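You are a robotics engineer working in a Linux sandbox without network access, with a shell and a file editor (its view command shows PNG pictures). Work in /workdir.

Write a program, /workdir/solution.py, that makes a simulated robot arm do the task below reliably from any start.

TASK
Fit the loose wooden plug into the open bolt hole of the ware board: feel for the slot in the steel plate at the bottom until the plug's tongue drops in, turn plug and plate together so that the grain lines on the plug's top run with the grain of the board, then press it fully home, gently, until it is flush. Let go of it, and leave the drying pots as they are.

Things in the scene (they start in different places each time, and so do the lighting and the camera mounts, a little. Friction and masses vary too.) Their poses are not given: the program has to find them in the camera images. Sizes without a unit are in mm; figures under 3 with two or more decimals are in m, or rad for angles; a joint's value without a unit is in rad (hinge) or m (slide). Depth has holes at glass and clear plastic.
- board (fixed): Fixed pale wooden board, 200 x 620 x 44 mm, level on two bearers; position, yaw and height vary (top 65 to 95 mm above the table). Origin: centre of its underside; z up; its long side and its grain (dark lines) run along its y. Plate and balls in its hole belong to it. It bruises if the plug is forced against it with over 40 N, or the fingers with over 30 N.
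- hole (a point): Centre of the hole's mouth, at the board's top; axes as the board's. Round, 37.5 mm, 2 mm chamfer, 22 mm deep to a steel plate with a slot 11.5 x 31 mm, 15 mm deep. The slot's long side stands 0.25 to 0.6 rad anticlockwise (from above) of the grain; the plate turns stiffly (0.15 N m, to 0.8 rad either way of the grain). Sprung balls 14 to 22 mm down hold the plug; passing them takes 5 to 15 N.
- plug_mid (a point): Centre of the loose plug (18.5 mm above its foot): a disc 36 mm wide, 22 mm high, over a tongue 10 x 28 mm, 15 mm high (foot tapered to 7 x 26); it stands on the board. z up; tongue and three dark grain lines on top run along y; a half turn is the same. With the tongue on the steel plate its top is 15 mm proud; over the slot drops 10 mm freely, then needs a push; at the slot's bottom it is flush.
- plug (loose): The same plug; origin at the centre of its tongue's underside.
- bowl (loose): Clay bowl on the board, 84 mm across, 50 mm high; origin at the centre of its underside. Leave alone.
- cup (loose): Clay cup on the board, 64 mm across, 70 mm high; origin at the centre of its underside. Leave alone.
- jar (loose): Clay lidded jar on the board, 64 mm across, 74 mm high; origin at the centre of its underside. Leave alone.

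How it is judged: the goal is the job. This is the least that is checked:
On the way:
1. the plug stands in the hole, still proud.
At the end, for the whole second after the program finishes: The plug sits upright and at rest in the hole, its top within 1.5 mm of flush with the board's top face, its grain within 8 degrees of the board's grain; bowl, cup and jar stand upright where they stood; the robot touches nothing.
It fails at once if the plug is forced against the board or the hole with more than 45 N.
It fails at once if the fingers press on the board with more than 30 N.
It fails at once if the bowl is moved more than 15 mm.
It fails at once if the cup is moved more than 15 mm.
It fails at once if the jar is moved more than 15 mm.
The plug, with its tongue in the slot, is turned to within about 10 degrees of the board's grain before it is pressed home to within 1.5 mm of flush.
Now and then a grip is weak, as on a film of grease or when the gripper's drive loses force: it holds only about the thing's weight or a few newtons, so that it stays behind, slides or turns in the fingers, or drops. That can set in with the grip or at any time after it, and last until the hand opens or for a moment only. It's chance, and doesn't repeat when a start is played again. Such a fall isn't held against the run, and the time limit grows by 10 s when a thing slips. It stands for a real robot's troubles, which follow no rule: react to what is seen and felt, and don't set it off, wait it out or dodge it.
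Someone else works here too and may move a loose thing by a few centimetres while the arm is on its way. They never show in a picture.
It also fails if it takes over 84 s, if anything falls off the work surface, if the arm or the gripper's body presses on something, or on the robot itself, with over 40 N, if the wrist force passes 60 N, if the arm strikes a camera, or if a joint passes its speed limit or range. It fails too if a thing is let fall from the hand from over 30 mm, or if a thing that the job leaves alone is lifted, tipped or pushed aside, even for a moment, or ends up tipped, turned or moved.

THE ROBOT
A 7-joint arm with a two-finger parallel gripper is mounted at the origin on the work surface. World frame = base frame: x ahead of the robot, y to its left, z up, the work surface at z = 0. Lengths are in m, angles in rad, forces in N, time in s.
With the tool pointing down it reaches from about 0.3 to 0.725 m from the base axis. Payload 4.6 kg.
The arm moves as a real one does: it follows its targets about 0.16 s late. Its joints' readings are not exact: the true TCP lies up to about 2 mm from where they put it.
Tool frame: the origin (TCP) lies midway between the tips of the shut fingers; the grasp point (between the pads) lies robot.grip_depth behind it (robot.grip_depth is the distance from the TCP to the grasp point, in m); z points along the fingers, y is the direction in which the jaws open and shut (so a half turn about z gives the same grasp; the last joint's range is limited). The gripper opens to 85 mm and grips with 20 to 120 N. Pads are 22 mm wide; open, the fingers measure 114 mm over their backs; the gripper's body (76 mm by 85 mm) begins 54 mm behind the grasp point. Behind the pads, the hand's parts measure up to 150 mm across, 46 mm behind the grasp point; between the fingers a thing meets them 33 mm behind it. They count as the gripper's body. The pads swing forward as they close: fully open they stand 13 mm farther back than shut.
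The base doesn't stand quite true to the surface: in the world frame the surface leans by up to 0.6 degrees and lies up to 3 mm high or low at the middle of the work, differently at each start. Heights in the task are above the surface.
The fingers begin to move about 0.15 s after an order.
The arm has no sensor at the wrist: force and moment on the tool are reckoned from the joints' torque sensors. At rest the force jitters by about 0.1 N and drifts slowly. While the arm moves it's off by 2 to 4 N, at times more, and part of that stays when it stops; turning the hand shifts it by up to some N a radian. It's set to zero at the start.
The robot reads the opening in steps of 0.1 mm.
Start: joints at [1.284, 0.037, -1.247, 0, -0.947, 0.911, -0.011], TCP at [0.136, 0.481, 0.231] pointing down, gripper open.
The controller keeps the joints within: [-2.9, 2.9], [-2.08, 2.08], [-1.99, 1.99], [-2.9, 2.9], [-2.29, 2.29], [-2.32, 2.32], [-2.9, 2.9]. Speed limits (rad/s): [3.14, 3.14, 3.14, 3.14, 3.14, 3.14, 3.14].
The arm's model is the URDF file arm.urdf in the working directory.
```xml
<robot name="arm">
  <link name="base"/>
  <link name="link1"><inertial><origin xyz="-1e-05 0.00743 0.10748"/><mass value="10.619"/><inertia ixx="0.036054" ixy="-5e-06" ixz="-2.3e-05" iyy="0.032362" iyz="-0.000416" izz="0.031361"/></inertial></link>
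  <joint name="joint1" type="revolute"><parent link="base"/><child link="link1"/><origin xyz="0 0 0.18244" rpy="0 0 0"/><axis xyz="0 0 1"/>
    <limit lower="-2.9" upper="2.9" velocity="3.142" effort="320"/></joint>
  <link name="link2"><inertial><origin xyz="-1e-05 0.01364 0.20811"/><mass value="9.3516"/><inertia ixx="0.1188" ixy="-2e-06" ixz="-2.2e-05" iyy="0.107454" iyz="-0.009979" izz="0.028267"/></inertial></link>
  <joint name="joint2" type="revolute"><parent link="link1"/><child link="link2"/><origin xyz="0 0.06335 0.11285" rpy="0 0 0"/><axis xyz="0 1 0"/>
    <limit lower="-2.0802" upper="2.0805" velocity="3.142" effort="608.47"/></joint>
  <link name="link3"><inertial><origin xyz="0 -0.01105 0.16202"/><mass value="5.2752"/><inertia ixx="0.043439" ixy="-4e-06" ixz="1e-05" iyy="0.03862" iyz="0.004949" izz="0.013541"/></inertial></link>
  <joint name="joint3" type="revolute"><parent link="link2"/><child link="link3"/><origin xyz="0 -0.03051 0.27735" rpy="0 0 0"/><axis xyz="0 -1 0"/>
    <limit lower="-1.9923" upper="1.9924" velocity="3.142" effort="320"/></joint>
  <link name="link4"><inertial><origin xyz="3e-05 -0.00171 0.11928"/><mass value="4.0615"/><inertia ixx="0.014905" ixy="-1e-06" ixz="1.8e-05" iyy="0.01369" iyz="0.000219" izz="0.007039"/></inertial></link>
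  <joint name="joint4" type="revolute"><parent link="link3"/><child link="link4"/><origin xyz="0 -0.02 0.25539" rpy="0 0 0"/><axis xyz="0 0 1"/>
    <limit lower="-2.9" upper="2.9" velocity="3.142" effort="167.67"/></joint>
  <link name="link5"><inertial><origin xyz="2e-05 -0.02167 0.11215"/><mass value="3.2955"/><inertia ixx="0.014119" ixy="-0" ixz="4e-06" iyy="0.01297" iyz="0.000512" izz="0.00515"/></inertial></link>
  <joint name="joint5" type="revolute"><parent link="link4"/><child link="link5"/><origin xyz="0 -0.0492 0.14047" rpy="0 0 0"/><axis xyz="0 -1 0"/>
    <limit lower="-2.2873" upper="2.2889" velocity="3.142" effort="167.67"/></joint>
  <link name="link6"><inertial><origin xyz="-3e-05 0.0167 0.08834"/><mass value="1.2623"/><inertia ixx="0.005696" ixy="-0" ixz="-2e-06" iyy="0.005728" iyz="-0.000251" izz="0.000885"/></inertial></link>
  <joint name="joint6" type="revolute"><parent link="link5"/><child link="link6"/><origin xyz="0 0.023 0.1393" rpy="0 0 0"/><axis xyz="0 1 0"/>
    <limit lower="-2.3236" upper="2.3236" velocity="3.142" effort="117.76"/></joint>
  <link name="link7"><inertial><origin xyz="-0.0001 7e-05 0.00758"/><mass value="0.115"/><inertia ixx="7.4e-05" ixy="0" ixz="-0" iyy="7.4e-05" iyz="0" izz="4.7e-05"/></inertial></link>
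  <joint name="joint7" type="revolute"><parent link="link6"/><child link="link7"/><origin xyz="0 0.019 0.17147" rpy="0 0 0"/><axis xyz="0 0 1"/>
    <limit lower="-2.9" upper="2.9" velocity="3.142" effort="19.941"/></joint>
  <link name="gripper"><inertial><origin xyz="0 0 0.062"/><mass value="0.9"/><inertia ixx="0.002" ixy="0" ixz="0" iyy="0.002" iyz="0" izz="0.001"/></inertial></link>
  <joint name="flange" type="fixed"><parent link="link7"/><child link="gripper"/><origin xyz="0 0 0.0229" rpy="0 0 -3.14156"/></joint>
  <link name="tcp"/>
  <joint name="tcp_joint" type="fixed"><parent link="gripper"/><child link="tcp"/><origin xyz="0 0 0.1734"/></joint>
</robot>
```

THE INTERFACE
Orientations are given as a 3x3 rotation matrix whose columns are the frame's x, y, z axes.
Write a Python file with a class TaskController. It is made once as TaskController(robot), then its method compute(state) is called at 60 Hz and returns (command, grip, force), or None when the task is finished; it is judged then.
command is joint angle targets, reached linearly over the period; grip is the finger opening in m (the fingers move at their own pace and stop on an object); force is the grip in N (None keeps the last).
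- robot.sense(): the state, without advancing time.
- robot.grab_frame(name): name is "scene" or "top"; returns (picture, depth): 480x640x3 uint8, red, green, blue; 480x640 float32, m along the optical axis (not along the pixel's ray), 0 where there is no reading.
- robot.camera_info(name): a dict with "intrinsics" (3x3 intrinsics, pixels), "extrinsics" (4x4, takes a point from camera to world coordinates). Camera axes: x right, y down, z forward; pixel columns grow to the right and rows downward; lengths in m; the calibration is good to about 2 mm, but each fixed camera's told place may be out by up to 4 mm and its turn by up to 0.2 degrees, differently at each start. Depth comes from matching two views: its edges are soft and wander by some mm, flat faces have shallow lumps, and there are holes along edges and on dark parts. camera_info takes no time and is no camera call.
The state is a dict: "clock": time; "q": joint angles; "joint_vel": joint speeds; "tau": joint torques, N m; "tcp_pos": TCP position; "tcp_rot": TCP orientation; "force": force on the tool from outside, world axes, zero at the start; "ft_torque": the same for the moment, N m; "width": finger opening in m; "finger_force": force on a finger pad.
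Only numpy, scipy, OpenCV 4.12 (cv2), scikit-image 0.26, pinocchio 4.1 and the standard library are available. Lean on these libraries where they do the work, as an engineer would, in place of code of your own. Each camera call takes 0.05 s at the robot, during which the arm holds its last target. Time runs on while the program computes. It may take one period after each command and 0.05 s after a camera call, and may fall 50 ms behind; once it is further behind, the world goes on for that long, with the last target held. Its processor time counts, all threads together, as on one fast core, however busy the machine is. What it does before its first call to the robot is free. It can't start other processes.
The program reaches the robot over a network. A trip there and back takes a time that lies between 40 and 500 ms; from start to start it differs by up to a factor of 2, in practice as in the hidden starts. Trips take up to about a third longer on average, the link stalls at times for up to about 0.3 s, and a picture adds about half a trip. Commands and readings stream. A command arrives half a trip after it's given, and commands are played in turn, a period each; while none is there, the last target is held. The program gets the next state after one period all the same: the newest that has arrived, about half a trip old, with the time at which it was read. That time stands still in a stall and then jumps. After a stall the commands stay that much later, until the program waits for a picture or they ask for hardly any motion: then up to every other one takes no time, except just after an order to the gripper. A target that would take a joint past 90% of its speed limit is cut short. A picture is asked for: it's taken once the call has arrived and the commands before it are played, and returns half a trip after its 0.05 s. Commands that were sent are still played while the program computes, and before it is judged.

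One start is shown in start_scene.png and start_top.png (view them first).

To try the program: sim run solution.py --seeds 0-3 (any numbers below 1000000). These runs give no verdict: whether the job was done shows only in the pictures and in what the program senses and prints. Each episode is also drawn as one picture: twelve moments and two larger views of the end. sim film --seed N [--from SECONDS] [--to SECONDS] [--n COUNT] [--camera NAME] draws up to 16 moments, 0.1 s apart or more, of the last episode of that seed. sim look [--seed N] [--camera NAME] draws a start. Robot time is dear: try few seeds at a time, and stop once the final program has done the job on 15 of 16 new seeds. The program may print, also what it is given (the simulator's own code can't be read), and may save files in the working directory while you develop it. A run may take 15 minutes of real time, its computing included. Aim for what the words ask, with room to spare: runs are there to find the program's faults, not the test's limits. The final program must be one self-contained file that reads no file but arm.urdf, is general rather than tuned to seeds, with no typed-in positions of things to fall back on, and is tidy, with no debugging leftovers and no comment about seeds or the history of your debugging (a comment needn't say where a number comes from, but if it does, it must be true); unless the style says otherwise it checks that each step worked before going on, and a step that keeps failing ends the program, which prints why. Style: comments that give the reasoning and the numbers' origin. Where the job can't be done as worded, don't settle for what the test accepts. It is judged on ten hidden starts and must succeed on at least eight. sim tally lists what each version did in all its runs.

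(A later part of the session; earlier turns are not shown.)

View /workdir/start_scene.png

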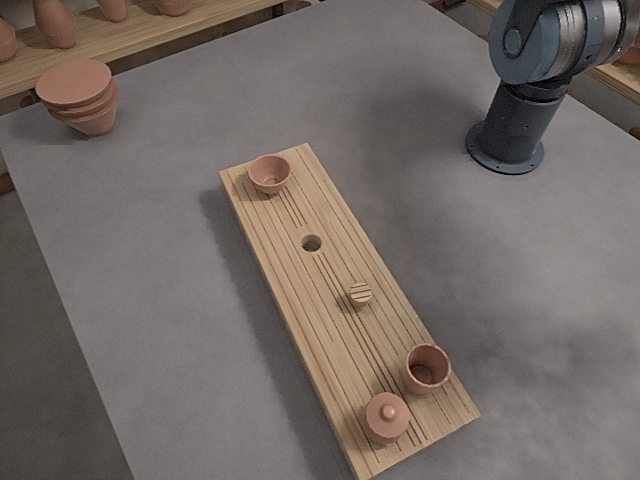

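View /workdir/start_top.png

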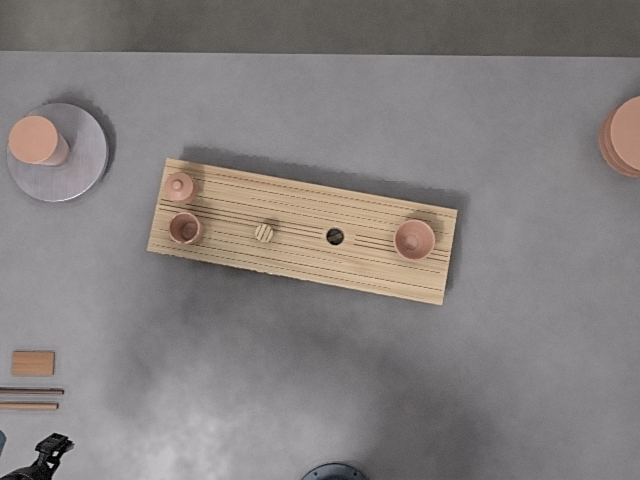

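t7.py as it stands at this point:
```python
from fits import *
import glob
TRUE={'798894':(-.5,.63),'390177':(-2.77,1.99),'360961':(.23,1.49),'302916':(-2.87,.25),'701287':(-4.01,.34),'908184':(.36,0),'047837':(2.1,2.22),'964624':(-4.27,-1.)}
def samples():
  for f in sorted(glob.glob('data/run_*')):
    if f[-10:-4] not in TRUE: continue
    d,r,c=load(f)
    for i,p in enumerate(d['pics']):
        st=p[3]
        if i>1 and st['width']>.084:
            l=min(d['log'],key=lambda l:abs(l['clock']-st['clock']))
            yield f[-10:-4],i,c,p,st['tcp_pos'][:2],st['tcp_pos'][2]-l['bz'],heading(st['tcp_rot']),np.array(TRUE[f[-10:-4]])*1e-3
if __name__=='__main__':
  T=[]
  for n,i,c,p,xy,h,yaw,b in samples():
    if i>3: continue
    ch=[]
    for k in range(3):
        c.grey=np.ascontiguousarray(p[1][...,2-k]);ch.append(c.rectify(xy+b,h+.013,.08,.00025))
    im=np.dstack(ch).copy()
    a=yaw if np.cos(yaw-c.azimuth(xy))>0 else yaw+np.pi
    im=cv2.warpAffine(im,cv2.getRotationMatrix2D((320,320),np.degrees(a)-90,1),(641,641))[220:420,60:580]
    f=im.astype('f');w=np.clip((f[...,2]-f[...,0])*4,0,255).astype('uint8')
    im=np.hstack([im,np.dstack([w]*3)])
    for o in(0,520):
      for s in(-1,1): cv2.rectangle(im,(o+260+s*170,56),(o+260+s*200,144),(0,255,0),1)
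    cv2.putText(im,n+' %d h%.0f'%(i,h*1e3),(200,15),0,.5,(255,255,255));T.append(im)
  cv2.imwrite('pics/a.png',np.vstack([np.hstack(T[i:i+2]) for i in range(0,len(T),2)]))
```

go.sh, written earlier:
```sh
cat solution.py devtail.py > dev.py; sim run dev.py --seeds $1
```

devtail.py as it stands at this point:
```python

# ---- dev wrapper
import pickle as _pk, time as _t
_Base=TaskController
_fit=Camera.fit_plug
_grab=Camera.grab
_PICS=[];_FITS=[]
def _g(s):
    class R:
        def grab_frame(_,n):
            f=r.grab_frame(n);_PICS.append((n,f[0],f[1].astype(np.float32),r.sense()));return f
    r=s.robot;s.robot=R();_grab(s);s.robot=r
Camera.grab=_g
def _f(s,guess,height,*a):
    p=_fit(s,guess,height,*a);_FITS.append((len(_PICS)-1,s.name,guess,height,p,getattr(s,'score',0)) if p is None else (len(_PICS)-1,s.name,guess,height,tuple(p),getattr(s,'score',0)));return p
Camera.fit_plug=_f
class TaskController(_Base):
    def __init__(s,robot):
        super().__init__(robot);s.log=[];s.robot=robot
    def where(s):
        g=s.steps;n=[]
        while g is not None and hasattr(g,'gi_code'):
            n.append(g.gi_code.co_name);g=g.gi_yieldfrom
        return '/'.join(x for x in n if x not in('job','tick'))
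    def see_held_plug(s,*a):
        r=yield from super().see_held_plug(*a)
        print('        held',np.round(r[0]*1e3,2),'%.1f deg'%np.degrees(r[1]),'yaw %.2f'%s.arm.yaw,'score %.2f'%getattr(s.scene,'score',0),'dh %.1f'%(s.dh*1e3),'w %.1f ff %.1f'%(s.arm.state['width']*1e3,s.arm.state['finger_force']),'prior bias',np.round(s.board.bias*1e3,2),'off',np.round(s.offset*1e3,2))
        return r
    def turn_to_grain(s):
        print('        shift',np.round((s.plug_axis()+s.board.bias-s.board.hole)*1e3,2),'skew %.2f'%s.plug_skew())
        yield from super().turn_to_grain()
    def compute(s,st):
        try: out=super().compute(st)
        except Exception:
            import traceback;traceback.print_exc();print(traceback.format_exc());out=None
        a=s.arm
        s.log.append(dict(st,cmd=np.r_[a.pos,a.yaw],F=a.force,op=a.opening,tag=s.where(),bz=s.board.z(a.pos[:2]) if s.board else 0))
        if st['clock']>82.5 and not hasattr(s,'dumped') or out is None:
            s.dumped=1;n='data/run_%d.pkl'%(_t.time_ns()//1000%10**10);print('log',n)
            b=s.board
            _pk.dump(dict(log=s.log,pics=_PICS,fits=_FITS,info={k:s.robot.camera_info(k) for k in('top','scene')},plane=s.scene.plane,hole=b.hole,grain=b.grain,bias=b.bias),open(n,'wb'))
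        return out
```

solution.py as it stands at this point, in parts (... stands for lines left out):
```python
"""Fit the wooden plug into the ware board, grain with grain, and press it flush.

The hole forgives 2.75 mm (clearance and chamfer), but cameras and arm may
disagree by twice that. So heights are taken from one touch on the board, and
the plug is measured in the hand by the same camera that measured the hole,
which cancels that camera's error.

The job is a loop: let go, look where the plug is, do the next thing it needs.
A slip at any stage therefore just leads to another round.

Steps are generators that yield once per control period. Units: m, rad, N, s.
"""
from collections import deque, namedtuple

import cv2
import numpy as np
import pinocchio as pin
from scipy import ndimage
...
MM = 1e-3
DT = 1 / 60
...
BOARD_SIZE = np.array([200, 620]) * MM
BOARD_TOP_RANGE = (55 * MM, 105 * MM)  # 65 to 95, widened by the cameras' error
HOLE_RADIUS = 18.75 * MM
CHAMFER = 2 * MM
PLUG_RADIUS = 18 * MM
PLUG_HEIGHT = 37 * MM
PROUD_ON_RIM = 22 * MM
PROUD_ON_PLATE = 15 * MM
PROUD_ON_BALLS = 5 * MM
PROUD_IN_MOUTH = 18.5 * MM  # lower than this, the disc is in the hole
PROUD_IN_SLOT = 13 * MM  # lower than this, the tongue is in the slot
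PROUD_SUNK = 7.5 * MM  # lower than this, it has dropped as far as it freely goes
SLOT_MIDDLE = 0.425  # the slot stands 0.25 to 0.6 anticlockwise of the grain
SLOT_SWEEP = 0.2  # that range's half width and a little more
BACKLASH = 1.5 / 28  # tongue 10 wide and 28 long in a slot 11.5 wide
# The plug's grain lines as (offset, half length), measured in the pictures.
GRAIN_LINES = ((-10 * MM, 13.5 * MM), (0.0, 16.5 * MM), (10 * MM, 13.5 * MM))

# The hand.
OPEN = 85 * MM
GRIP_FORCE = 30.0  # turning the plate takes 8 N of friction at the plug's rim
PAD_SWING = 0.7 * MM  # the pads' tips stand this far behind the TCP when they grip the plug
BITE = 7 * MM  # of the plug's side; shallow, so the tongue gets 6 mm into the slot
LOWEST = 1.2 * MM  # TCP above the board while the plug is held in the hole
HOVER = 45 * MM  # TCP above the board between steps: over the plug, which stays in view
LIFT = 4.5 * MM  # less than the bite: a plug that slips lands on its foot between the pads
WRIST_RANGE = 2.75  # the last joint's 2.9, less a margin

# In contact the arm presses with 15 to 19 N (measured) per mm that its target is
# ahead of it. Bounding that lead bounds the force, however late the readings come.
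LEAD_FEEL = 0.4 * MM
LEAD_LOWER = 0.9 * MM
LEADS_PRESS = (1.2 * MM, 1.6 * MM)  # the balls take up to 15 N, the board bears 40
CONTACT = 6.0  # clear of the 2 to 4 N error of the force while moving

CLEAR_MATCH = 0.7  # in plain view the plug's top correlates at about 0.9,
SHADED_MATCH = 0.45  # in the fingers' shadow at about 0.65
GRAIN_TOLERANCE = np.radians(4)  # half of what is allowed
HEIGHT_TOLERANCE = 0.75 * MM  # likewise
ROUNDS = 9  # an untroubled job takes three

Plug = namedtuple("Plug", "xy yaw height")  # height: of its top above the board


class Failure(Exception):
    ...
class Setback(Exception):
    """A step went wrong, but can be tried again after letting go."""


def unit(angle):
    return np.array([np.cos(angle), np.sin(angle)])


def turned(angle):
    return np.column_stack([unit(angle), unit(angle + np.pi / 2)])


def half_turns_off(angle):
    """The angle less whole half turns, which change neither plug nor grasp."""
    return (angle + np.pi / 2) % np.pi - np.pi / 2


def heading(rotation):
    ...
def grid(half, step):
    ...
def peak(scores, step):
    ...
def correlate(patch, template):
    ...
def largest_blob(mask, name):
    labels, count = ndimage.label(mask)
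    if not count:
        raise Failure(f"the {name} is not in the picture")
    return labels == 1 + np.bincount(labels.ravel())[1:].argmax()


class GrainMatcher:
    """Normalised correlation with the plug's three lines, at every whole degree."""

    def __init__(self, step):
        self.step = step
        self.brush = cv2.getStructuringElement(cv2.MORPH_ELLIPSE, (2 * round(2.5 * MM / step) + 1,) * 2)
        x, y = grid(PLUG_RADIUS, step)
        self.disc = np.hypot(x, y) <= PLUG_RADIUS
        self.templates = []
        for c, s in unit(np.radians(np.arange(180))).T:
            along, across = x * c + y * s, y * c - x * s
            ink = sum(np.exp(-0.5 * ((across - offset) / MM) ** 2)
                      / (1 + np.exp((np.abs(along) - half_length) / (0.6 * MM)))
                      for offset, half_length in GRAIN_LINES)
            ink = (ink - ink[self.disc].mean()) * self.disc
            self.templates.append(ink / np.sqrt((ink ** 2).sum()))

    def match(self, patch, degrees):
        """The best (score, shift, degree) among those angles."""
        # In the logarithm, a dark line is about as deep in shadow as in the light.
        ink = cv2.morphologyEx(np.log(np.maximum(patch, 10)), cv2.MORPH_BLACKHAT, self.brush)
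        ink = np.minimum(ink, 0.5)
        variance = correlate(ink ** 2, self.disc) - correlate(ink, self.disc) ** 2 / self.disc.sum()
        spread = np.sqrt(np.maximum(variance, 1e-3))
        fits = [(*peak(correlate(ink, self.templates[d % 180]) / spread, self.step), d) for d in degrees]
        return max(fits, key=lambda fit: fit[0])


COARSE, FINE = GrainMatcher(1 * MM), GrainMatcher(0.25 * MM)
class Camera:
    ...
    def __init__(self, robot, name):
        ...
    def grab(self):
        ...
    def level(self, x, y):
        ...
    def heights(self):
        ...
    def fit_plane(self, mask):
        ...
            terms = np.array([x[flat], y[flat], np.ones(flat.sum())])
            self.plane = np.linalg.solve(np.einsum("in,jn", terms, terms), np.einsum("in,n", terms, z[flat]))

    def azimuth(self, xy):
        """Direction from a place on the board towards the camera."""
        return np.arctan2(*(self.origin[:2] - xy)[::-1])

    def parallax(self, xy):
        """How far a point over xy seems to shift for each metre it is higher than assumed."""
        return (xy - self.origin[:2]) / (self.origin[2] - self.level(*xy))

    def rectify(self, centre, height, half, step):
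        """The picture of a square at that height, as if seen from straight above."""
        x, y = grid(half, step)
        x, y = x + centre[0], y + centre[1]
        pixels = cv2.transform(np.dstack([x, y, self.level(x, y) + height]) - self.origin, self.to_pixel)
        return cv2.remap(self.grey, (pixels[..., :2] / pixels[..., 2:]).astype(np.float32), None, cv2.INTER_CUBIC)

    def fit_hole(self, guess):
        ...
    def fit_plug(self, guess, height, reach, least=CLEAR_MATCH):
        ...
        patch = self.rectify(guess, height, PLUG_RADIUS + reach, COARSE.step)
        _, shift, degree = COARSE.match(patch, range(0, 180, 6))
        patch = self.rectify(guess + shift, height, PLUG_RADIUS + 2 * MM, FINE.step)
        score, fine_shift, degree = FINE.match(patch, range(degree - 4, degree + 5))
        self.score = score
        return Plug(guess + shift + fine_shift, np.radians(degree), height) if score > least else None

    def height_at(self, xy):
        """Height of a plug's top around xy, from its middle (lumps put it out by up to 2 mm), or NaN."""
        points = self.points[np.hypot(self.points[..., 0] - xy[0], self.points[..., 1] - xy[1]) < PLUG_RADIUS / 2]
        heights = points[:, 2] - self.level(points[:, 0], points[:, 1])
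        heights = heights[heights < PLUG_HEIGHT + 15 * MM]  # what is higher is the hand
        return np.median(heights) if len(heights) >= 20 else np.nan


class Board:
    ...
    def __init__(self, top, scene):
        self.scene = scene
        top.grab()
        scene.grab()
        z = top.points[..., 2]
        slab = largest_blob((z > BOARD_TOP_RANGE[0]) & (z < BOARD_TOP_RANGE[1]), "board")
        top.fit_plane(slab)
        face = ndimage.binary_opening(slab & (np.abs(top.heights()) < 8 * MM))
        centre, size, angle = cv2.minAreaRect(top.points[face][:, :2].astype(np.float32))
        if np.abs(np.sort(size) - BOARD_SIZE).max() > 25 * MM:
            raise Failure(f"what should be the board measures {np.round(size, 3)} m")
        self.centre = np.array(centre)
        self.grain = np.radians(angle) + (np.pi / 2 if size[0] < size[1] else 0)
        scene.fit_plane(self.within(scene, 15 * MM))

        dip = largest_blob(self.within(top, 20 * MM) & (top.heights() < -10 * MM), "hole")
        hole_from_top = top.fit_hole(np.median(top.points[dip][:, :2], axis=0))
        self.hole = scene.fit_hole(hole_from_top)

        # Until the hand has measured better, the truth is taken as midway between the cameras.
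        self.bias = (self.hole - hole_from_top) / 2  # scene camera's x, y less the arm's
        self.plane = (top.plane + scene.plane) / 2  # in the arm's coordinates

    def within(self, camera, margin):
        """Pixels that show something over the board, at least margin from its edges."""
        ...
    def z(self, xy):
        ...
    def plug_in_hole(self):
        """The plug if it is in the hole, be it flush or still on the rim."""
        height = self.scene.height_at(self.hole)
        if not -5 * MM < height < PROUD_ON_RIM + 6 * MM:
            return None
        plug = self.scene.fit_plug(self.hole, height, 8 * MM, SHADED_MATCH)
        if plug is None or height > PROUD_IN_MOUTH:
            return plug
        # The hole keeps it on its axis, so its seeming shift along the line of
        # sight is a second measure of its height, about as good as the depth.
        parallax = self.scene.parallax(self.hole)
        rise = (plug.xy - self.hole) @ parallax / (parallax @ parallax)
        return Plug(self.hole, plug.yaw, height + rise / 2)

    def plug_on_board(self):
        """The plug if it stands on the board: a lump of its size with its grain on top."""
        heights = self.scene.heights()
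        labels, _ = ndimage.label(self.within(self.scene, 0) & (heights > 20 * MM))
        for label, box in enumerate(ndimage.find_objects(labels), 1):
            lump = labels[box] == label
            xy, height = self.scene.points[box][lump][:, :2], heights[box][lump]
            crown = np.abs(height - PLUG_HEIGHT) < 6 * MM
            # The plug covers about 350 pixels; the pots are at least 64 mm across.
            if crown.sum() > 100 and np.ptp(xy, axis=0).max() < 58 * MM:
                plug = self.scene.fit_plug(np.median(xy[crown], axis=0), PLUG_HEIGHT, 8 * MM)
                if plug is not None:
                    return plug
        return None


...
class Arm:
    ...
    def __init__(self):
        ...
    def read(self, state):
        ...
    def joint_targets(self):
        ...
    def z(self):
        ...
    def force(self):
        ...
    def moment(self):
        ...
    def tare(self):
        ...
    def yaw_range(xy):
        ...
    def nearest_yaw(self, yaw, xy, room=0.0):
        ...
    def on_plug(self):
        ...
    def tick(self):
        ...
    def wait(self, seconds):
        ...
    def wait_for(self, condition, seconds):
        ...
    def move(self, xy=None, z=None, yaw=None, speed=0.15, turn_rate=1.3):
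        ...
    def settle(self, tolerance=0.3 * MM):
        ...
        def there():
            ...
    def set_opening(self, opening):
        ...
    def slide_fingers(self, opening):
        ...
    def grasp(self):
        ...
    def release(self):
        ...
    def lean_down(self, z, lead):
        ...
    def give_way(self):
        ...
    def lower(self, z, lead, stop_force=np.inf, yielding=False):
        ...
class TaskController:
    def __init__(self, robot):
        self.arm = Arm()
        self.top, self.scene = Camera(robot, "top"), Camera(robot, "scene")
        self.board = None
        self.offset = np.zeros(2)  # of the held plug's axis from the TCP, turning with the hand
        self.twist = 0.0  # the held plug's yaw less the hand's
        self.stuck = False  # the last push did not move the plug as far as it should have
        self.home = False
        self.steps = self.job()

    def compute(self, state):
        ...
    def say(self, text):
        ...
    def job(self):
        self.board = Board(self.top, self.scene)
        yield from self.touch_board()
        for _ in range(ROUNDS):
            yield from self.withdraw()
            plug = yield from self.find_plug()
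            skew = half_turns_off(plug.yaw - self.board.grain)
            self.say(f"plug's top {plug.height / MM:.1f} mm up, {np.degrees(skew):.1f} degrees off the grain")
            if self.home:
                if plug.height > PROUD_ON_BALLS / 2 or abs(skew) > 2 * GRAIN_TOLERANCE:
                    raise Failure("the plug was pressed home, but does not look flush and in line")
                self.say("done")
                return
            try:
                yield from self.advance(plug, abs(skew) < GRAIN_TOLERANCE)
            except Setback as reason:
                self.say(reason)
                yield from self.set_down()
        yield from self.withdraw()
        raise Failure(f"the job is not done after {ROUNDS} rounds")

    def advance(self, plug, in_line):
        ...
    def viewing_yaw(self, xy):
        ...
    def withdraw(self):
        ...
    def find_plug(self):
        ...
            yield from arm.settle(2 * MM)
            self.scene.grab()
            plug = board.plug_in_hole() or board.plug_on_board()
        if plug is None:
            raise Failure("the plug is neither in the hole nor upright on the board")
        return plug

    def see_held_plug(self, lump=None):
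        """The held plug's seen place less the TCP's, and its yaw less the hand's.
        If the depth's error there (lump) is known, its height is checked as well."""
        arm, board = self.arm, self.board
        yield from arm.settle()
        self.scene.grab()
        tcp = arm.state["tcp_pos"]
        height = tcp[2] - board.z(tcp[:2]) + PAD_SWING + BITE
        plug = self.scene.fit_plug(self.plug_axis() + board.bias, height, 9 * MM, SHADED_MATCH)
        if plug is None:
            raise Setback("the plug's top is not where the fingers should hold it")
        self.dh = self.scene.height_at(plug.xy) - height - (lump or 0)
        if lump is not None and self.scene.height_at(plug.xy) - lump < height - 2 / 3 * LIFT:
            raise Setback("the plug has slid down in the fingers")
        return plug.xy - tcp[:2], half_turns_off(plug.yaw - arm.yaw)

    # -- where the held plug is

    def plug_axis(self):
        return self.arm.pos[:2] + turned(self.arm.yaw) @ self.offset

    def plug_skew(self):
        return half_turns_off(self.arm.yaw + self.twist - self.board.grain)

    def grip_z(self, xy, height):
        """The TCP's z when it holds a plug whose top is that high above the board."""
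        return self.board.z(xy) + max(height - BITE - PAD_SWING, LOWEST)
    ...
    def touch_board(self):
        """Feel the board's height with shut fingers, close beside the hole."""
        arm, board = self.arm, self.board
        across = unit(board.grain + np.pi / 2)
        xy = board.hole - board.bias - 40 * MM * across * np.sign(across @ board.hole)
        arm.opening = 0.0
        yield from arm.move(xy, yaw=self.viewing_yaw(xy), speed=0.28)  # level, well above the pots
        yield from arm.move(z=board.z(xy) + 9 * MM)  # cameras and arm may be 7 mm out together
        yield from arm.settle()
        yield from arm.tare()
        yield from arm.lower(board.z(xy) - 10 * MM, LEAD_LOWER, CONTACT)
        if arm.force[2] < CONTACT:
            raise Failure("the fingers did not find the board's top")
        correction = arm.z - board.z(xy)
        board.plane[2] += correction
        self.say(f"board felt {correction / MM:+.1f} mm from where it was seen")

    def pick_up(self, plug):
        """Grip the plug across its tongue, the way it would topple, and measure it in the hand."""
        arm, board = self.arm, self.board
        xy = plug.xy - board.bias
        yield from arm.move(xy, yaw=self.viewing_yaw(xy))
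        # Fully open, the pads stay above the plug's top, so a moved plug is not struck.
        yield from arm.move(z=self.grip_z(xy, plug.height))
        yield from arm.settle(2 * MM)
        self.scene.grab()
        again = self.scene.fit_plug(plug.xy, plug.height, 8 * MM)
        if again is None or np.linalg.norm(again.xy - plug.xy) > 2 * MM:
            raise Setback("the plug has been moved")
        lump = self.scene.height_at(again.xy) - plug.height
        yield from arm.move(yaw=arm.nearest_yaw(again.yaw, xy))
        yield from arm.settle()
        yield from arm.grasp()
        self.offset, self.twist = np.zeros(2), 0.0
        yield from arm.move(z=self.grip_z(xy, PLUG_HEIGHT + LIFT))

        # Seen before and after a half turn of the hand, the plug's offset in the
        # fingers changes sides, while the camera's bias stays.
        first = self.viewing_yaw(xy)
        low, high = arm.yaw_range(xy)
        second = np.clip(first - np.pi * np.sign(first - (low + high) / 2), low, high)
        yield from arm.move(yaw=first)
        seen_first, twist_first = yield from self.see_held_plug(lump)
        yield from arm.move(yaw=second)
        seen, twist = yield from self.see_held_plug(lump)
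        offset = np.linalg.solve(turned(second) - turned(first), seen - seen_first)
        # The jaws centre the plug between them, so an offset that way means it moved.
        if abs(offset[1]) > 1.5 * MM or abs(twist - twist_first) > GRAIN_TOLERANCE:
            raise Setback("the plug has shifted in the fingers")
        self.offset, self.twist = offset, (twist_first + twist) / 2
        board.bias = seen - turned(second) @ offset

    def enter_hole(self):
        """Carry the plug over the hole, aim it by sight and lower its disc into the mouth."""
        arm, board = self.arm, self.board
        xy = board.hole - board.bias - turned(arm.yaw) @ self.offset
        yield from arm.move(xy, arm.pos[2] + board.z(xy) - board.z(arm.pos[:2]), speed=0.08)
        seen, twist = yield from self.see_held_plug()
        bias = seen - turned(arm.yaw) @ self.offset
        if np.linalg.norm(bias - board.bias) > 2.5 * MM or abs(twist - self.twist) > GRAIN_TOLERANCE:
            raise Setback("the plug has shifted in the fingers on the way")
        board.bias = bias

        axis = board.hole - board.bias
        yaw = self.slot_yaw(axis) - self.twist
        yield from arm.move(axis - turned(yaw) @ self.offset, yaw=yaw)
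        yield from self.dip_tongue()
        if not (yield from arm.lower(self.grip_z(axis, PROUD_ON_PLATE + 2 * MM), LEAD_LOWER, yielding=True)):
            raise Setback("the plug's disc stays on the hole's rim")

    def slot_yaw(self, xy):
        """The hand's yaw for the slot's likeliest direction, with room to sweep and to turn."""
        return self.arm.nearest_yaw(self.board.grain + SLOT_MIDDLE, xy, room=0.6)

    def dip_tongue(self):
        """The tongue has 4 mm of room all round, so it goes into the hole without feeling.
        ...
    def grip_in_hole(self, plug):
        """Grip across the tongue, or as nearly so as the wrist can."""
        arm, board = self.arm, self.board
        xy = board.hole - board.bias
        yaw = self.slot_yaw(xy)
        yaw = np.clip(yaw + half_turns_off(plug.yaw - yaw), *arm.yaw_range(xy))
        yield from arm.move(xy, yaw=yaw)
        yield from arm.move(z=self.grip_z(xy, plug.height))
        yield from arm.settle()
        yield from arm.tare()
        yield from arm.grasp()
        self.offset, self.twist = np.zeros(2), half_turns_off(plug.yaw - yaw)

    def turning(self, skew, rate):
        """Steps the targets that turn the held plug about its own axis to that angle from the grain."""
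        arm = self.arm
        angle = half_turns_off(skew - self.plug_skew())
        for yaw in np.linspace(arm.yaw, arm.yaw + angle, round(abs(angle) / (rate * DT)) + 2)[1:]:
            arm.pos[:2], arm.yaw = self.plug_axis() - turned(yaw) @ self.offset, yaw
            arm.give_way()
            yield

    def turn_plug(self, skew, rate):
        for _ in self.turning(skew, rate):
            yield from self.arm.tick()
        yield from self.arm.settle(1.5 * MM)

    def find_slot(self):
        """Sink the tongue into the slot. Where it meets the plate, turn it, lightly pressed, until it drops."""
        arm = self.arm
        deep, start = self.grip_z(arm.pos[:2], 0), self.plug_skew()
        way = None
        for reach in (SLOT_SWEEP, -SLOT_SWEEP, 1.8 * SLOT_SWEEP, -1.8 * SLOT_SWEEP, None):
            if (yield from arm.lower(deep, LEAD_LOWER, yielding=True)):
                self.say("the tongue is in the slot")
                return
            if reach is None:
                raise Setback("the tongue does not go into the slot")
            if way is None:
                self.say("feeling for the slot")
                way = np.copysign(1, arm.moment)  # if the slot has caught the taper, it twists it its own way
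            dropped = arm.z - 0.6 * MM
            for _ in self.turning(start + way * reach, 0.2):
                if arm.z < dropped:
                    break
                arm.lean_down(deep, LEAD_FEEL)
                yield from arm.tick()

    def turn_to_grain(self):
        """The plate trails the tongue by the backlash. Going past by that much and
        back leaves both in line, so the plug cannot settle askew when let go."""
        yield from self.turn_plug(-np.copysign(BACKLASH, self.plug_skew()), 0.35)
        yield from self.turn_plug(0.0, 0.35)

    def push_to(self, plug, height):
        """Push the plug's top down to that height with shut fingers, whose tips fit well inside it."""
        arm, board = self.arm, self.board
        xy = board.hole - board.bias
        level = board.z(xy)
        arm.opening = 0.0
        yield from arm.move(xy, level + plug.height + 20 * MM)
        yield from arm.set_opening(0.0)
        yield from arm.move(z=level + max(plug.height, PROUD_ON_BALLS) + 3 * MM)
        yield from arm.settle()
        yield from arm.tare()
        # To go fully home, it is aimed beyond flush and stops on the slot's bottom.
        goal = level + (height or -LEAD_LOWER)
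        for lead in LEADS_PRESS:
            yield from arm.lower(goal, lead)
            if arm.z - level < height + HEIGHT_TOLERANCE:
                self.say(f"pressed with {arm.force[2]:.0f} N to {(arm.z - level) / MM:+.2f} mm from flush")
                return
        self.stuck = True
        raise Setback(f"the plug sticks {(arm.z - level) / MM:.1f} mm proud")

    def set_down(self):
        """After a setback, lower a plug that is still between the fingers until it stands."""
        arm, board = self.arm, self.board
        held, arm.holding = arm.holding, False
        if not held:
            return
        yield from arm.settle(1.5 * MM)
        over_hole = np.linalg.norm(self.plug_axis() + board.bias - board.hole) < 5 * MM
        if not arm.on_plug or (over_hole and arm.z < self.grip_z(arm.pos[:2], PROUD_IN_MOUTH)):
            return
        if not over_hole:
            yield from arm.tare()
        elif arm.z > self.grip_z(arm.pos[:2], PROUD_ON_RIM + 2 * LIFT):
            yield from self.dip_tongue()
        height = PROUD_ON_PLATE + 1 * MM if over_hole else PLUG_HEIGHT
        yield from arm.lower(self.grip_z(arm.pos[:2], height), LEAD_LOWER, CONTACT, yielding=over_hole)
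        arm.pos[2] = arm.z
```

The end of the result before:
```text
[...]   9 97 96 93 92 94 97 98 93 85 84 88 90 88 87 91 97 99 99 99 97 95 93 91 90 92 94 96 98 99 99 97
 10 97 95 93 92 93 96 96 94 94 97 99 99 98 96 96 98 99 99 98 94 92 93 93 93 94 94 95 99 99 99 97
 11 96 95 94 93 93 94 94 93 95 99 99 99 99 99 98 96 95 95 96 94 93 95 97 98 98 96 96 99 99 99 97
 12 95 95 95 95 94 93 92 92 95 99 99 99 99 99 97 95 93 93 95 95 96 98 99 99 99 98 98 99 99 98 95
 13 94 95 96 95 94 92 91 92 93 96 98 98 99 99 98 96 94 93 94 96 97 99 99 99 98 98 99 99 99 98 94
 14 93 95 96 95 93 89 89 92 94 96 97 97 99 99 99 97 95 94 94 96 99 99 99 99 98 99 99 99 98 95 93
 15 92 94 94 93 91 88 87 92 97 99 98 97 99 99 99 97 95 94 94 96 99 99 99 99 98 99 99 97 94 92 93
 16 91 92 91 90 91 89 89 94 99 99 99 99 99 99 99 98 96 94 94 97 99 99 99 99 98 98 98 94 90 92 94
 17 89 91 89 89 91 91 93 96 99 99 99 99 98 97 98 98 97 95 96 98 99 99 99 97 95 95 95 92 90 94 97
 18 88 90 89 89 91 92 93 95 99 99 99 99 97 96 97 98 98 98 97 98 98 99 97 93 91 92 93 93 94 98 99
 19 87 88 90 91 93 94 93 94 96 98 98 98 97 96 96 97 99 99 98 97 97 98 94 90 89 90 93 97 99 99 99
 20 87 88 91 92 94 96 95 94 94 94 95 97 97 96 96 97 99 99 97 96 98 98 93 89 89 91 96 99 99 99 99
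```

```bash
cd /workdir; python - <<'E'
s=open('solution.py').read()
def rep(a,b):
    global s
    assert s.count(a)==1,(s.count(a),a)
    s=s.replace(a,b)
def between(a,b,new):
    global s
    i=s.index(a);j=s.index(b,i) if b else len(s)
    s=s[:i]+new+s[j:]
rep("""GRIP_FORCE =""","""OPEN_SWING = 13 * MM  # the open fingers' tips stand this far behind the TCP
# An open finger's tip as the scene camera sees it, measured in its pictures: stripes
# of (inner y, outer y, x of the end, darkness) for pad face, pad and finger's back.
FINGER_STRIPES = ((42.7 * MM, 45.5 * MM, 8 * MM, 0.65), (45.5 * MM, 50 * MM, 8 * MM, 0.35),
                  (50 * MM, 56.5 * MM, 2 * MM, 0.8))
GRIP_FORCE =""")
rep("class GrainMatcher",'''def normalised(template, mask):
    template = (template - template[mask].mean()) * mask
    return template / np.sqrt((template ** 2).sum())


def spread(patch, mask):
    """Dividing by this turns the correlation with a normalised template into a coefficient."""
    variance = correlate(patch ** 2, mask) - correlate(patch, mask) ** 2 / mask.sum()
    return np.sqrt(np.maximum(variance, 1e-3))


class GrainMatcher''')
rep("""            ink = (ink - ink[self.disc].mean()) * self.disc
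            self.templates.append(ink / np.sqrt((ink ** 2).sum()))""","""            self.templates.append(normalised(ink, self.disc))""")
between("        variance = correlate(ink","        return max(fits",'''        scale = spread(ink, self.disc)
        fits = [(*peak(correlate(ink, self.templates[d % 180]) / scale, self.step), d) for d in degrees]
''')
rep("    def height_at(",'''    def fit_fingers(self, guess, height, yaw):
        """The point midway between the open fingers' tips at that height, or None.
        The jaws must lie across the line of sight."""
        step, half, reach = 0.25 * MM, 18 * MM, 8 * MM
        c, s = unit(self.azimuth(guess) + half_turns_off(yaw - self.azimuth(guess)))
        x, y = grid(half, step)
        scores = 0
        for side in (-1, 1):
            along, across = x * c + y * s, 50 * MM + side * (y * c - x * s)
            dark = sum(darkness * ((across > inner) & (across <= outer) & (along < end))
                       for inner, outer, end, darkness in FINGER_STRIPES)
            window = (np.abs(along) < 13 * MM) & (np.abs(across - 50 * MM) < 12 * MM)
            template = normalised(-ndimage.gaussian_filter(dark, 0.8 * MM / step), window)
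            patch = self.rectify(guess + side * 50 * MM * np.array([-s, c]), height, half + reach, step)
            scores = scores + correlate(patch, template) / spread(patch, window) / 2
        score, shift = peak(scores, step)
        self.fscore = score
        return guess + shift if score > CLEAR_MATCH else None

    def height_at(''')
open('solution.py','w').write(s)
E
cat > t9.py <<'E'
import solution;solution.CLEAR_MATCH=0
from t7 import *
np.set_printoptions(precision=2,suppress=True,linewidth=250,floatmode='fixed')
E=[]
for n,i,c,p,xy,h,yaw,b in samples():
    if i>3 and h>.05:continue
    c.grey=cv2.cvtColor(p[1],cv2.COLOR_RGB2GRAY).astype('f')
    m=c.fit_fingers(xy+b+[.003,-.002],h+.013,yaw);e=(m-xy-b)@turned(c.azimuth(xy))*1e3
    print(n,i,'h%.0f'%(h*1e3),e,'%.2f'%c.fscore)
    if i==3:E.append(e)
print(np.mean(E,0),np.std(E,0))
E
python t9.py
```

```text
798894 2 h67 [-0.54  0.14] 0.86
798894 3 h29 [ 0.00 -0.00] 0.86
390177 2 h67 [-0.76 -0.23] 0.89
390177 3 h29 [-0.20 -0.14] 0.88
360961 2 h67 [-1.41  0.08] 0.85
360961 3 h29 [-0.71  0.04] 0.83
302916 2 h67 [ 0.34 -0.09] 0.90
302916 3 h29 [ 0.90 -0.04] 0.91
908184 2 h45 [ 0.35 -0.05] 0.85
908184 3 h30 [ 0.53 -0.18] 0.78
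908184 7 h45 [0.77 0.19] 0.90
908184 8 h45 [0.21 0.13] 0.91
964624 2 h45 [-0.55 -0.12] 0.59
964624 3 h30 [0.88 0.21] 0.77
964624 7 h45 [-0.35  0.07] 0.85
964624 8 h45 [-0.69  0.14] 0.84
047837 2 h45 [-0.84 -0.54] 0.91
047837 3 h29 [ 0.34 -0.09] 0.91
047837 7 h45 [-0.22 -0.12] 0.93
047837 8 h45 [-0.44 -0.24] 0.93
701287 2 h45 [ 0.69 -0.15] 0.85
701287 3 h30 [ 0.34 -0.11] 0.83
701287 7 h45 [0.22 0.12] 0.91
701287 8 h45 [0.10 0.34] 0.91
[ 0.26 -0.04] [0.51 0.12]
```

```bash
cd /workdir; python - <<'E'
s=open('solution.py').read()
def rep(a,b):
    global s
    assert s.count(a)==1,(s.count(a),a)
    s=s.replace(a,b)
def between(a,b,new):
    global s
    i=s.index(a);j=s.index(b,i) if b else len(s)
    s=s[:i]+new+s[j:]
between("disagree by twice that.","The job is a loop","""disagree by twice that. So heights are taken from one touch on the board, and
fingers, plug and hole are all measured by the same camera, which cancels its error.

""")
between("def turned(","def half_turns_off","")
rep("0.25 * MM, 18 * MM, 8 * MM","0.25 * MM, 18 * MM, 10 * MM")
rep("return guess + shift if score > CLEAR_MATCH else None","return guess + shift if score > SHADED_MATCH else None")
between("CLEAR_MATCH =","GRAIN_TOL","""CLEAR_MATCH = 0.7  # in plain view a template correlates at about 0.9,
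SHADED_MATCH = 0.45  # in the hand's shadow or against clutter at about 0.6
""")
rep("""        self.offset = np.zeros(2)  # of the held plug's axis from the TCP, turning with the hand
""","")
between("    def see_held_plug","    def plug_skew",'''    def see_held_plug(self):
        """The held plug as seen, taken to be as high as the fingers should hold it."""
        arm, board = self.arm, self.board
        yield from arm.settle()
        self.scene.grab()
        tcp = arm.state["tcp_pos"]
        height = tcp[2] - board.z(tcp[:2]) + PAD_SWING + BITE
        plug = self.scene.fit_plug(tcp[:2] + board.bias, height, 8 * MM, SHADED_MATCH)
        if plug is None:
            raise Setback("the plug's top is not where the fingers should hold it")
        if abs(half_turns_off(plug.yaw - arm.yaw - self.twist)) > GRAIN_TOLERANCE:
            raise Setback("the plug has turned in the fingers")
        return plug, plug.xy - tcp[:2] - board.bias

    # -- where the held plug is

''')
rep('''"""The held plug as seen, taken to be as high as the fingers should hold it."""''','''"""The held plug, taken to be as high as it should be, and how far it seems off its place."""''')
between("    def pick_up(","    def slot_yaw",'''    def pick_up(self, plug):
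        """Grip the plug across its tongue, so that the pads bar the way it would topple."""
        arm, board, scene = self.arm, self.board, self.scene
        xy = plug.xy - board.bias
        yield from arm.move(xy, yaw=self.viewing_yaw(xy))
        # Fully open, the pads stay above the plug's top, so a moved plug is not struck.
        yield from arm.move(z=self.grip_z(xy, plug.height))
        yield from arm.settle()

        # Jaws that close off centre tip the plug, and friction then keeps it tipped.
        # One picture of both fingers and plug centres them to about 0.5 mm.
        scene.grab()
        tcp = arm.state["tcp_pos"]
        fingers = scene.fit_fingers(tcp[:2] + board.bias, tcp[2] - board.z(xy) + OPEN_SWING, arm.yaw)
        if fingers is None:
            raise Setback("the fingers cannot be made out in the picture")
        board.bias = fingers - tcp[:2]
        earlier, plug = plug, scene.fit_plug(plug.xy, plug.height, 8 * MM)
        if plug is None or np.linalg.norm(plug.xy - earlier.xy) > 3 * MM:
            raise Setback("the plug has been moved")
        lump = scene.height_at(plug.xy) - plug.height  # the depth's error here, which stays
        xy = plug.xy - board.bias
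        yield from arm.move(xy, yaw=arm.nearest_yaw(plug.yaw, xy))
        yield from arm.settle()
        yield from arm.grasp()
        self.twist = 0.0

        yield from arm.move(z=self.grip_z(xy, PLUG_HEIGHT + LIFT))
        yield from arm.move(yaw=self.viewing_yaw(xy))
        held, shift = yield from self.see_held_plug()
        rise = np.nanmean([scene.height_at(held.xy) - lump - held.height, scene.rise(xy, shift)])
        self.dh = rise
        if rise < -0.6 * LIFT:
            raise Setback("the plug has not come up with the hand")

    def enter_hole(self):
        """Carry the plug over the hole, aim it by sight and lower its disc into the mouth."""
        arm, board = self.arm, self.board
        xy = board.hole - board.bias
        yield from arm.move(xy, self.grip_z(xy, PLUG_HEIGHT + LIFT), speed=0.08)
        _, shift = yield from self.see_held_plug()
        if np.linalg.norm(shift) > 3 * MM:
            raise Setback("the plug has shifted in the fingers")
        board.bias += shift / 2  # this sighting is about as good as that of the fingers

        xy = board.hole - board.bias
        yield from arm.move(xy, yaw=self.slot_yaw(xy))
        yield from self.dip_tongue()
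        if not (yield from arm.lower(self.grip_z(xy, PROUD_ON_PLATE + 2 * MM), LEAD_LOWER, yielding=True)):
            raise Setback("the plug's disc stays on the hole's rim")

''')
rep("self.offset, self.twist = np.zeros(2), half_turns_off(plug.yaw - yaw)","self.twist = half_turns_off(plug.yaw - yaw)")
between("    def turning(","    def find_slot",'''    def turn_plug(self, skew, rate, feeling=False):
        """Turn the held plug to that angle from the grain. When feeling, press it lightly
        meanwhile, and stop as soon as it drops."""
        arm = self.arm
        angle, dropped = half_turns_off(skew - self.plug_skew()), arm.z - 0.6 * MM
        for arm.yaw in np.linspace(arm.yaw, arm.yaw + angle, round(abs(angle) / (rate * DT)) + 2)[1:]:
            arm.give_way()
            if feeling:
                arm.lean_down(self.grip_z(arm.pos[:2], 0), LEAD_FEEL)
            yield from arm.tick()
            if feeling and arm.z < dropped:
                return
        yield from arm.settle(1.5 * MM)

''')
between("            dropped = arm.z - 0.6 * MM\n            for _ in self.turning","    def turn_to_grain","""            yield from self.turn_plug(start + way * reach, 0.2, feeling=True)

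""")
between("        for lead in LEADS_PRESS:","        self.stuck = True","""        lead = LEAD_LOWER
        for _ in range(2):
            yield from arm.lower(goal, lead)
            if arm.z - level < height + HEIGHT_TOLERANCE:
                self.say(f"pressed with {arm.force[2]:.0f} N to {(arm.z - level) / MM:+.2f} mm from flush")
                return
            lead *= np.clip(FIRM_PRESS / max(arm.force[2], CONTACT), 1, 2)
""")
between("LEADS_PRESS =","CONTACT =","FIRM_PRESS = 26.0  # if need be: the balls take up to 15 N, the board bears 40\n")
rep("15 to 19 N (measured)","15 to 25 N (measured)")
rep("self.plug_axis() + board.bias - board.hole","arm.pos[:2] + board.bias - board.hole")
between("    def parallax(","    def rectify",'''    def rise(self, xy, shift):
        """How much higher than assumed a point over xy must be, to seem shifted like that."""
        parallax = (xy - self.origin[:2]) / (self.origin[2] - self.level(*xy))
        return shift @ parallax / (parallax @ parallax)

''')
between("        parallax = self.scene.parallax(self.hole)","    def plug_on_board","""        return Plug(self.hole, plug.yaw, height + self.scene.rise(self.hole, plug.xy - self.hole) / 2)

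""")
rep("plug.height > PROUD_ON_BALLS / 2 or","plug.height > 0.7 * PROUD_ON_BALLS or")
rep("        # Until the hand has measured better,","        # Until the fingers have been seen,")
open('solution.py','w').write(s)
d=open('devtail.py').read()
i=d.index("        print('        held'");j=d.index("\n",i)
d=d[:i]+"        print('        held shift',np.round(r[1]*1e3,2),'%.1f deg'%np.degrees(half_turns_off(r[0].yaw-s.arm.yaw)),'score %.2f fing %.2f'%(getattr(s.scene,'score',0),getattr(s.scene,'fscore',0)),'rise %.1f'%(getattr(s,'dh',0)*1e3),'bias',np.round(s.board.bias*1e3,2))"+d[j:]
d=d.replace("s.plug_axis()","s.arm.pos[:2]")
open('devtail.py','w').write(d)
E
sh go.sh 7-10
```

```text
seed 7: ran (49.42 s, 0.9 s of it while the program computed)
  peaks (forces smoothed over 0.04 s; joint_speed as a share of its limit): {'wrist_N': 15.45, 'joint_speed': 0.73}
  printed:
      6.4 s  board felt +4.4 mm from where it was seen
      7.9 s  plug's top 37.0 mm up, 55.4 degrees off the grain
     14.5 s  the grip has gone weak
     19.3 s  plug's top 37.0 mm up, 6.4 degrees off the grain
            held shift [0. 0.] -0.1 deg score 0.82 fing 0.76 rise 0.0 bias [-3.38 -0.12]
            held shift [ 0.   -0.25] -0.1 deg score 0.82 fing 0.76 rise -0.5 bias [-3.38 -0.12]
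     35.5 s  the tongue is in the slot
            shift [ 0.18 -0.11] skew 0.43
     40.0 s  plug's top 6.7 mm up, 0.4 degrees off the grain
     46.2 s  pressed with 15 N to +0.03 mm from flush
     47.7 s  plug's top 1.6 mm up, -0.6 degrees off the grain
     47.7 s  done
    log data/run_5352192893.pkl
seed 8: ran (46.9 s, 0.68 s of it while the program computed)
  peaks (forces smoothed over 0.04 s; joint_speed as a share of its limit): {'wrist_N': 15.97, 'joint_speed': 0.74}
  printed:
      8.2 s  board felt +1.7 mm from where it was seen
      9.8 s  plug's top 37.0 mm up, -22.1 degrees off the grain
            held shift [0.25 0.  ] 0.0 deg score 0.85 fing 0.87 rise 0.0 bias [3.75 1.12]
            held shift [-0.5  0.5] 0.0 deg score 0.72 fing 0.87 rise -0.8 bias [3.75 1.12]
     30.0 s  feeling for the slot
     31.5 s  the tongue is in the slot
            shift [0.1 0.8] skew 0.56
     36.9 s  plug's top 4.3 mm up, 0.9 degrees off the grain
     43.4 s  pressed with 13 N to -0.13 mm from flush
     45.0 s  plug's top -0.6 mm up, 3.9 degrees off the grain
     45.0 s  done
    log data/run_5349799291.pkl
seed 9: ran (54.53 s, 0.92 s of it while the program computed)
  peaks (forces smoothed over 0.04 s; joint_speed as a share of its limit): {'wrist_N': 15.77, 'joint_speed': 0.77}
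  printed:
      8.0 s  board felt +2.9 mm from where it was seen
      9.6 s  plug's top 37.0 mm up, 72.6 degrees off the grain
            held shift [0.25 0.25] -0.6 deg score 0.73 fing 0.85 rise 0.0 bias [-3.75  1.63]
            held shift [ 6.  -8.5] 0.4 deg score 0.69 fing 0.85 rise -0.0 bias [-3.75  1.63]
     19.8 s  the plug has shifted in the fingers
     28.0 s  plug's top 15.2 mm up, -46.4 degrees off the grain
     39.6 s  the tongue is in the slot
            shift [-0.05 -0.23] skew 0.42
     44.5 s  plug's top 5.2 mm up, -0.4 degrees off the grain
     51.0 s  pressed with 15 N to -0.09 mm from flush
     52.6 s  plug's top 1.1 mm up, -0.4 degrees off the grain
     52.6 s  done
    log data/run_5358927987.pkl
seed 10: ran (38.14 s, 0.71 s of it while the program computed)
  peaks (forces smoothed over 0.04 s; joint_speed as a share of its limit): {'wrist_N': 15.55, 'joint_speed': 0.69}
  printed:
      6.4 s  board felt +5.6 mm from where it was seen
      7.9 s  plug's top 37.0 mm up, 59.2 degrees off the grain
            held shift [-0.75 -0.75] -0.1 deg score 0.73 fing 0.85 rise 0.0 bias [0.62 2.63]
            held shift [-1.   -0.75] -0.1 deg score 0.74 fing 0.85 rise 0.3 bias [0.62 2.63]
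     24.8 s  the tongue is in the slot
            shift [-0.06  0.03] skew 0.43
     29.1 s  plug's top 4.9 mm up, -0.8 degrees off the grain
     34.9 s  pressed with 14 N to -0.11 mm from flush
     36.4 s  plug's top 0.5 mm up, 0.2 degrees off the grain
     36.4 s  done
    log data/run_5342287235.pkl
seed 7 drawn, picture: /workdir/pics/film_22_7.png
seed 8 drawn, picture: /workdir/pics/film_22_8.png
seed 9 drawn, picture: /workdir/pics/film_22_9.png
seed 10 drawn, picture: /workdir/pics/film_22_10.png
4 run
```

```bash
cd /workdir; python - <<'E'
s=open('solution.py').read()
def rep(a,b):
    global s
    assert s.count(a)==1,(s.count(a),a)
    s=s.replace(a,b)
rep("board.bias, height, 8 * MM, SHADED_MATCH)","board.bias, height, NEAR, SHADED_MATCH)")
rep("self.hole, height, 8 * MM, SHADED_MATCH)","self.hole, height, NEAR, SHADED_MATCH)")
rep("GRAIN_TOLERANCE = np.radians(4)  # half of what is allowed\nHEIGHT_TOLERANCE = 0.75 * MM  # likewise",
"""NEAR = 4 * MM  # reach of a search in shadow: short of half the lines' spacing, not to be one line out
TWIST_TOLERANCE = np.radians(4)  # the grain is seen to about 1 degree
GRAIN_ALLOWED = np.radians(8)
GRAIN_TOLERANCE = np.radians(3)  # before the press, in which it may still turn by the backlash
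HEIGHT_TOLERANCE = 0.75 * MM  # half of what is allowed""")
rep("self.twist)) > GRAIN_TOLERANCE","self.twist)) > TWIST_TOLERANCE")
rep("2 * GRAIN_TOLERANCE","GRAIN_ALLOWED")
rep("BACKLASH = 1.5 / 28  # tongue 10 wide and 28 long in a slot 11.5 wide","BACKLASH = 1.5 / 28 + 0.015  # tongue 10 by 28 in a slot 11.5 wide, and some give in the grip")
rep("+ 9 * MM)  # cameras and arm may be 7 mm out together","+ 12 * MM)  # twice the most that cameras and arm were out together")
rep("board.z(xy) - 10 * MM","board.z(xy) - 12 * MM")
open('solution.py','w').write(s)
E
cat > inj.py <<'E'

_Dev=TaskController
class TaskController(_Dev):
    def __init__(s,robot):
        super().__init__(robot);s.n=0;s.loose=False;s.did=False
        s.mode=MODE
    def dip_tongue(s):
        if s.mode=='rim' and not s.did:
            s.did=True; yield from s.arm.move(s.arm.pos[:2]+[.0055,0])
        yield from super().dip_tongue()
    def compute(s,st):
        out=super().compute(st)
        if out is None: return out
        w=s.where()
        trig={'carry':(w=='advance/enter_hole/move',42),'dip':('dip_tongue/move' in w,10),'turn':('turn_to_grain' in w,2)}.get(s.mode,(False,0))
        s.n+=trig[0]
        if trig[0] and s.n==trig[1] and not s.did: s.loose=s.did=True;print('inject',s.mode,st['clock'])
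        if s.arm.opening>.04: s.loose=False
        return (out[0],max(out[1],.0366),out[2]) if s.loose else out
E
i=11; for m in carry dip rim; do (cat solution.py devtail.py; echo "MODE='$m'"; cat inj.py) > dev_$m.py; sim run dev_$m.py --seeds $i; i=$((i+1)); done
```

```text
seed 11: ran (25.4 s, 0.41 s of it while the program computed)
  peaks (forces smoothed over 0.04 s; joint_speed as a share of its limit): {'wrist_N': 15.98, 'joint_speed': 0.53}
  printed:
      8.6 s  board felt +0.2 mm from where it was seen
     10.1 s  plug's top 37.0 mm up, -63.8 degrees off the grain
            held shift [-0.25 -0.5 ] 0.2 deg score 0.66 fing 0.89 rise 0.0 bias [-2.13 -0.5 ]
    inject carry 17.35
     17.6 s  the grip has gone weak
     23.8 s  giving up: the plug is neither in the hole nor upright on the board
    log data/run_5422561029.pkl
seed 11 drawn, picture: /workdir/pics/film_23_11.png
1 run
seed 12: ran (47.73 s, 0.74 s of it while the program computed)
  peaks (forces smoothed over 0.04 s; joint_speed as a share of its limit): {'wrist_N': 16.25, 'joint_speed': 0.47}
  printed:
      8.3 s  board felt +1.5 mm from where it was seen
      9.9 s  plug's top 37.0 mm up, -66.3 degrees off the grain
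            held shift [-2. -2.] -0.2 deg score 0.78 fing 0.89 rise 0.0 bias [0.25 0.88]
            held shift [-3.75 -3.75] -0.2 deg score 0.72 fing 0.89 rise 1.9 bias [0.25 0.88]
     18.1 s  the plug has shifted in the fingers
    inject dip 18.5083
     25.2 s  plug's top 16.4 mm up, -28.3 degrees off the grain
     33.8 s  the tongue is in the slot
            shift [ 0.55 -0.15] skew 0.43
     38.4 s  plug's top 6.2 mm up, -0.3 degrees off the grain
     44.4 s  pressed with 15 N to -0.09 mm from flush
     45.9 s  plug's top 2.0 mm up, -0.3 degrees off the grain
     45.9 s  done
    log data/run_5475862095.pkl
seed 12 drawn, picture: /workdir/pics/film_24_12.png
1 run
seed 13: ran (33.63 s, 0.63 s of it while the program computed)
  peaks (forces smoothed over 0.04 s; joint_speed as a share of its limit): {'wrist_N': 17.96, 'joint_speed': 0.65}
  printed:
      9.9 s  board felt -1.1 mm from where it was seen
     11.5 s  plug's top 37.0 mm up, -86.1 degrees off the grain
            held shift [-0.5  -0.25] -1.8 deg score 0.76 fing 0.77 rise 0.0 bias [-4.5  -0.87]
            held shift [ 0.   -0.75] -1.8 deg score 0.77 fing 0.77 rise 0.8 bias [-4.5  -0.87]
     27.0 s  the plug's disc stays on the hole's rim
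     31.8 s  giving up: the plug is neither in the hole nor upright on the board
    log data/run_5521146504.pkl
seed 13 drawn, picture: /workdir/pics/film_25_13.png
1 run
```

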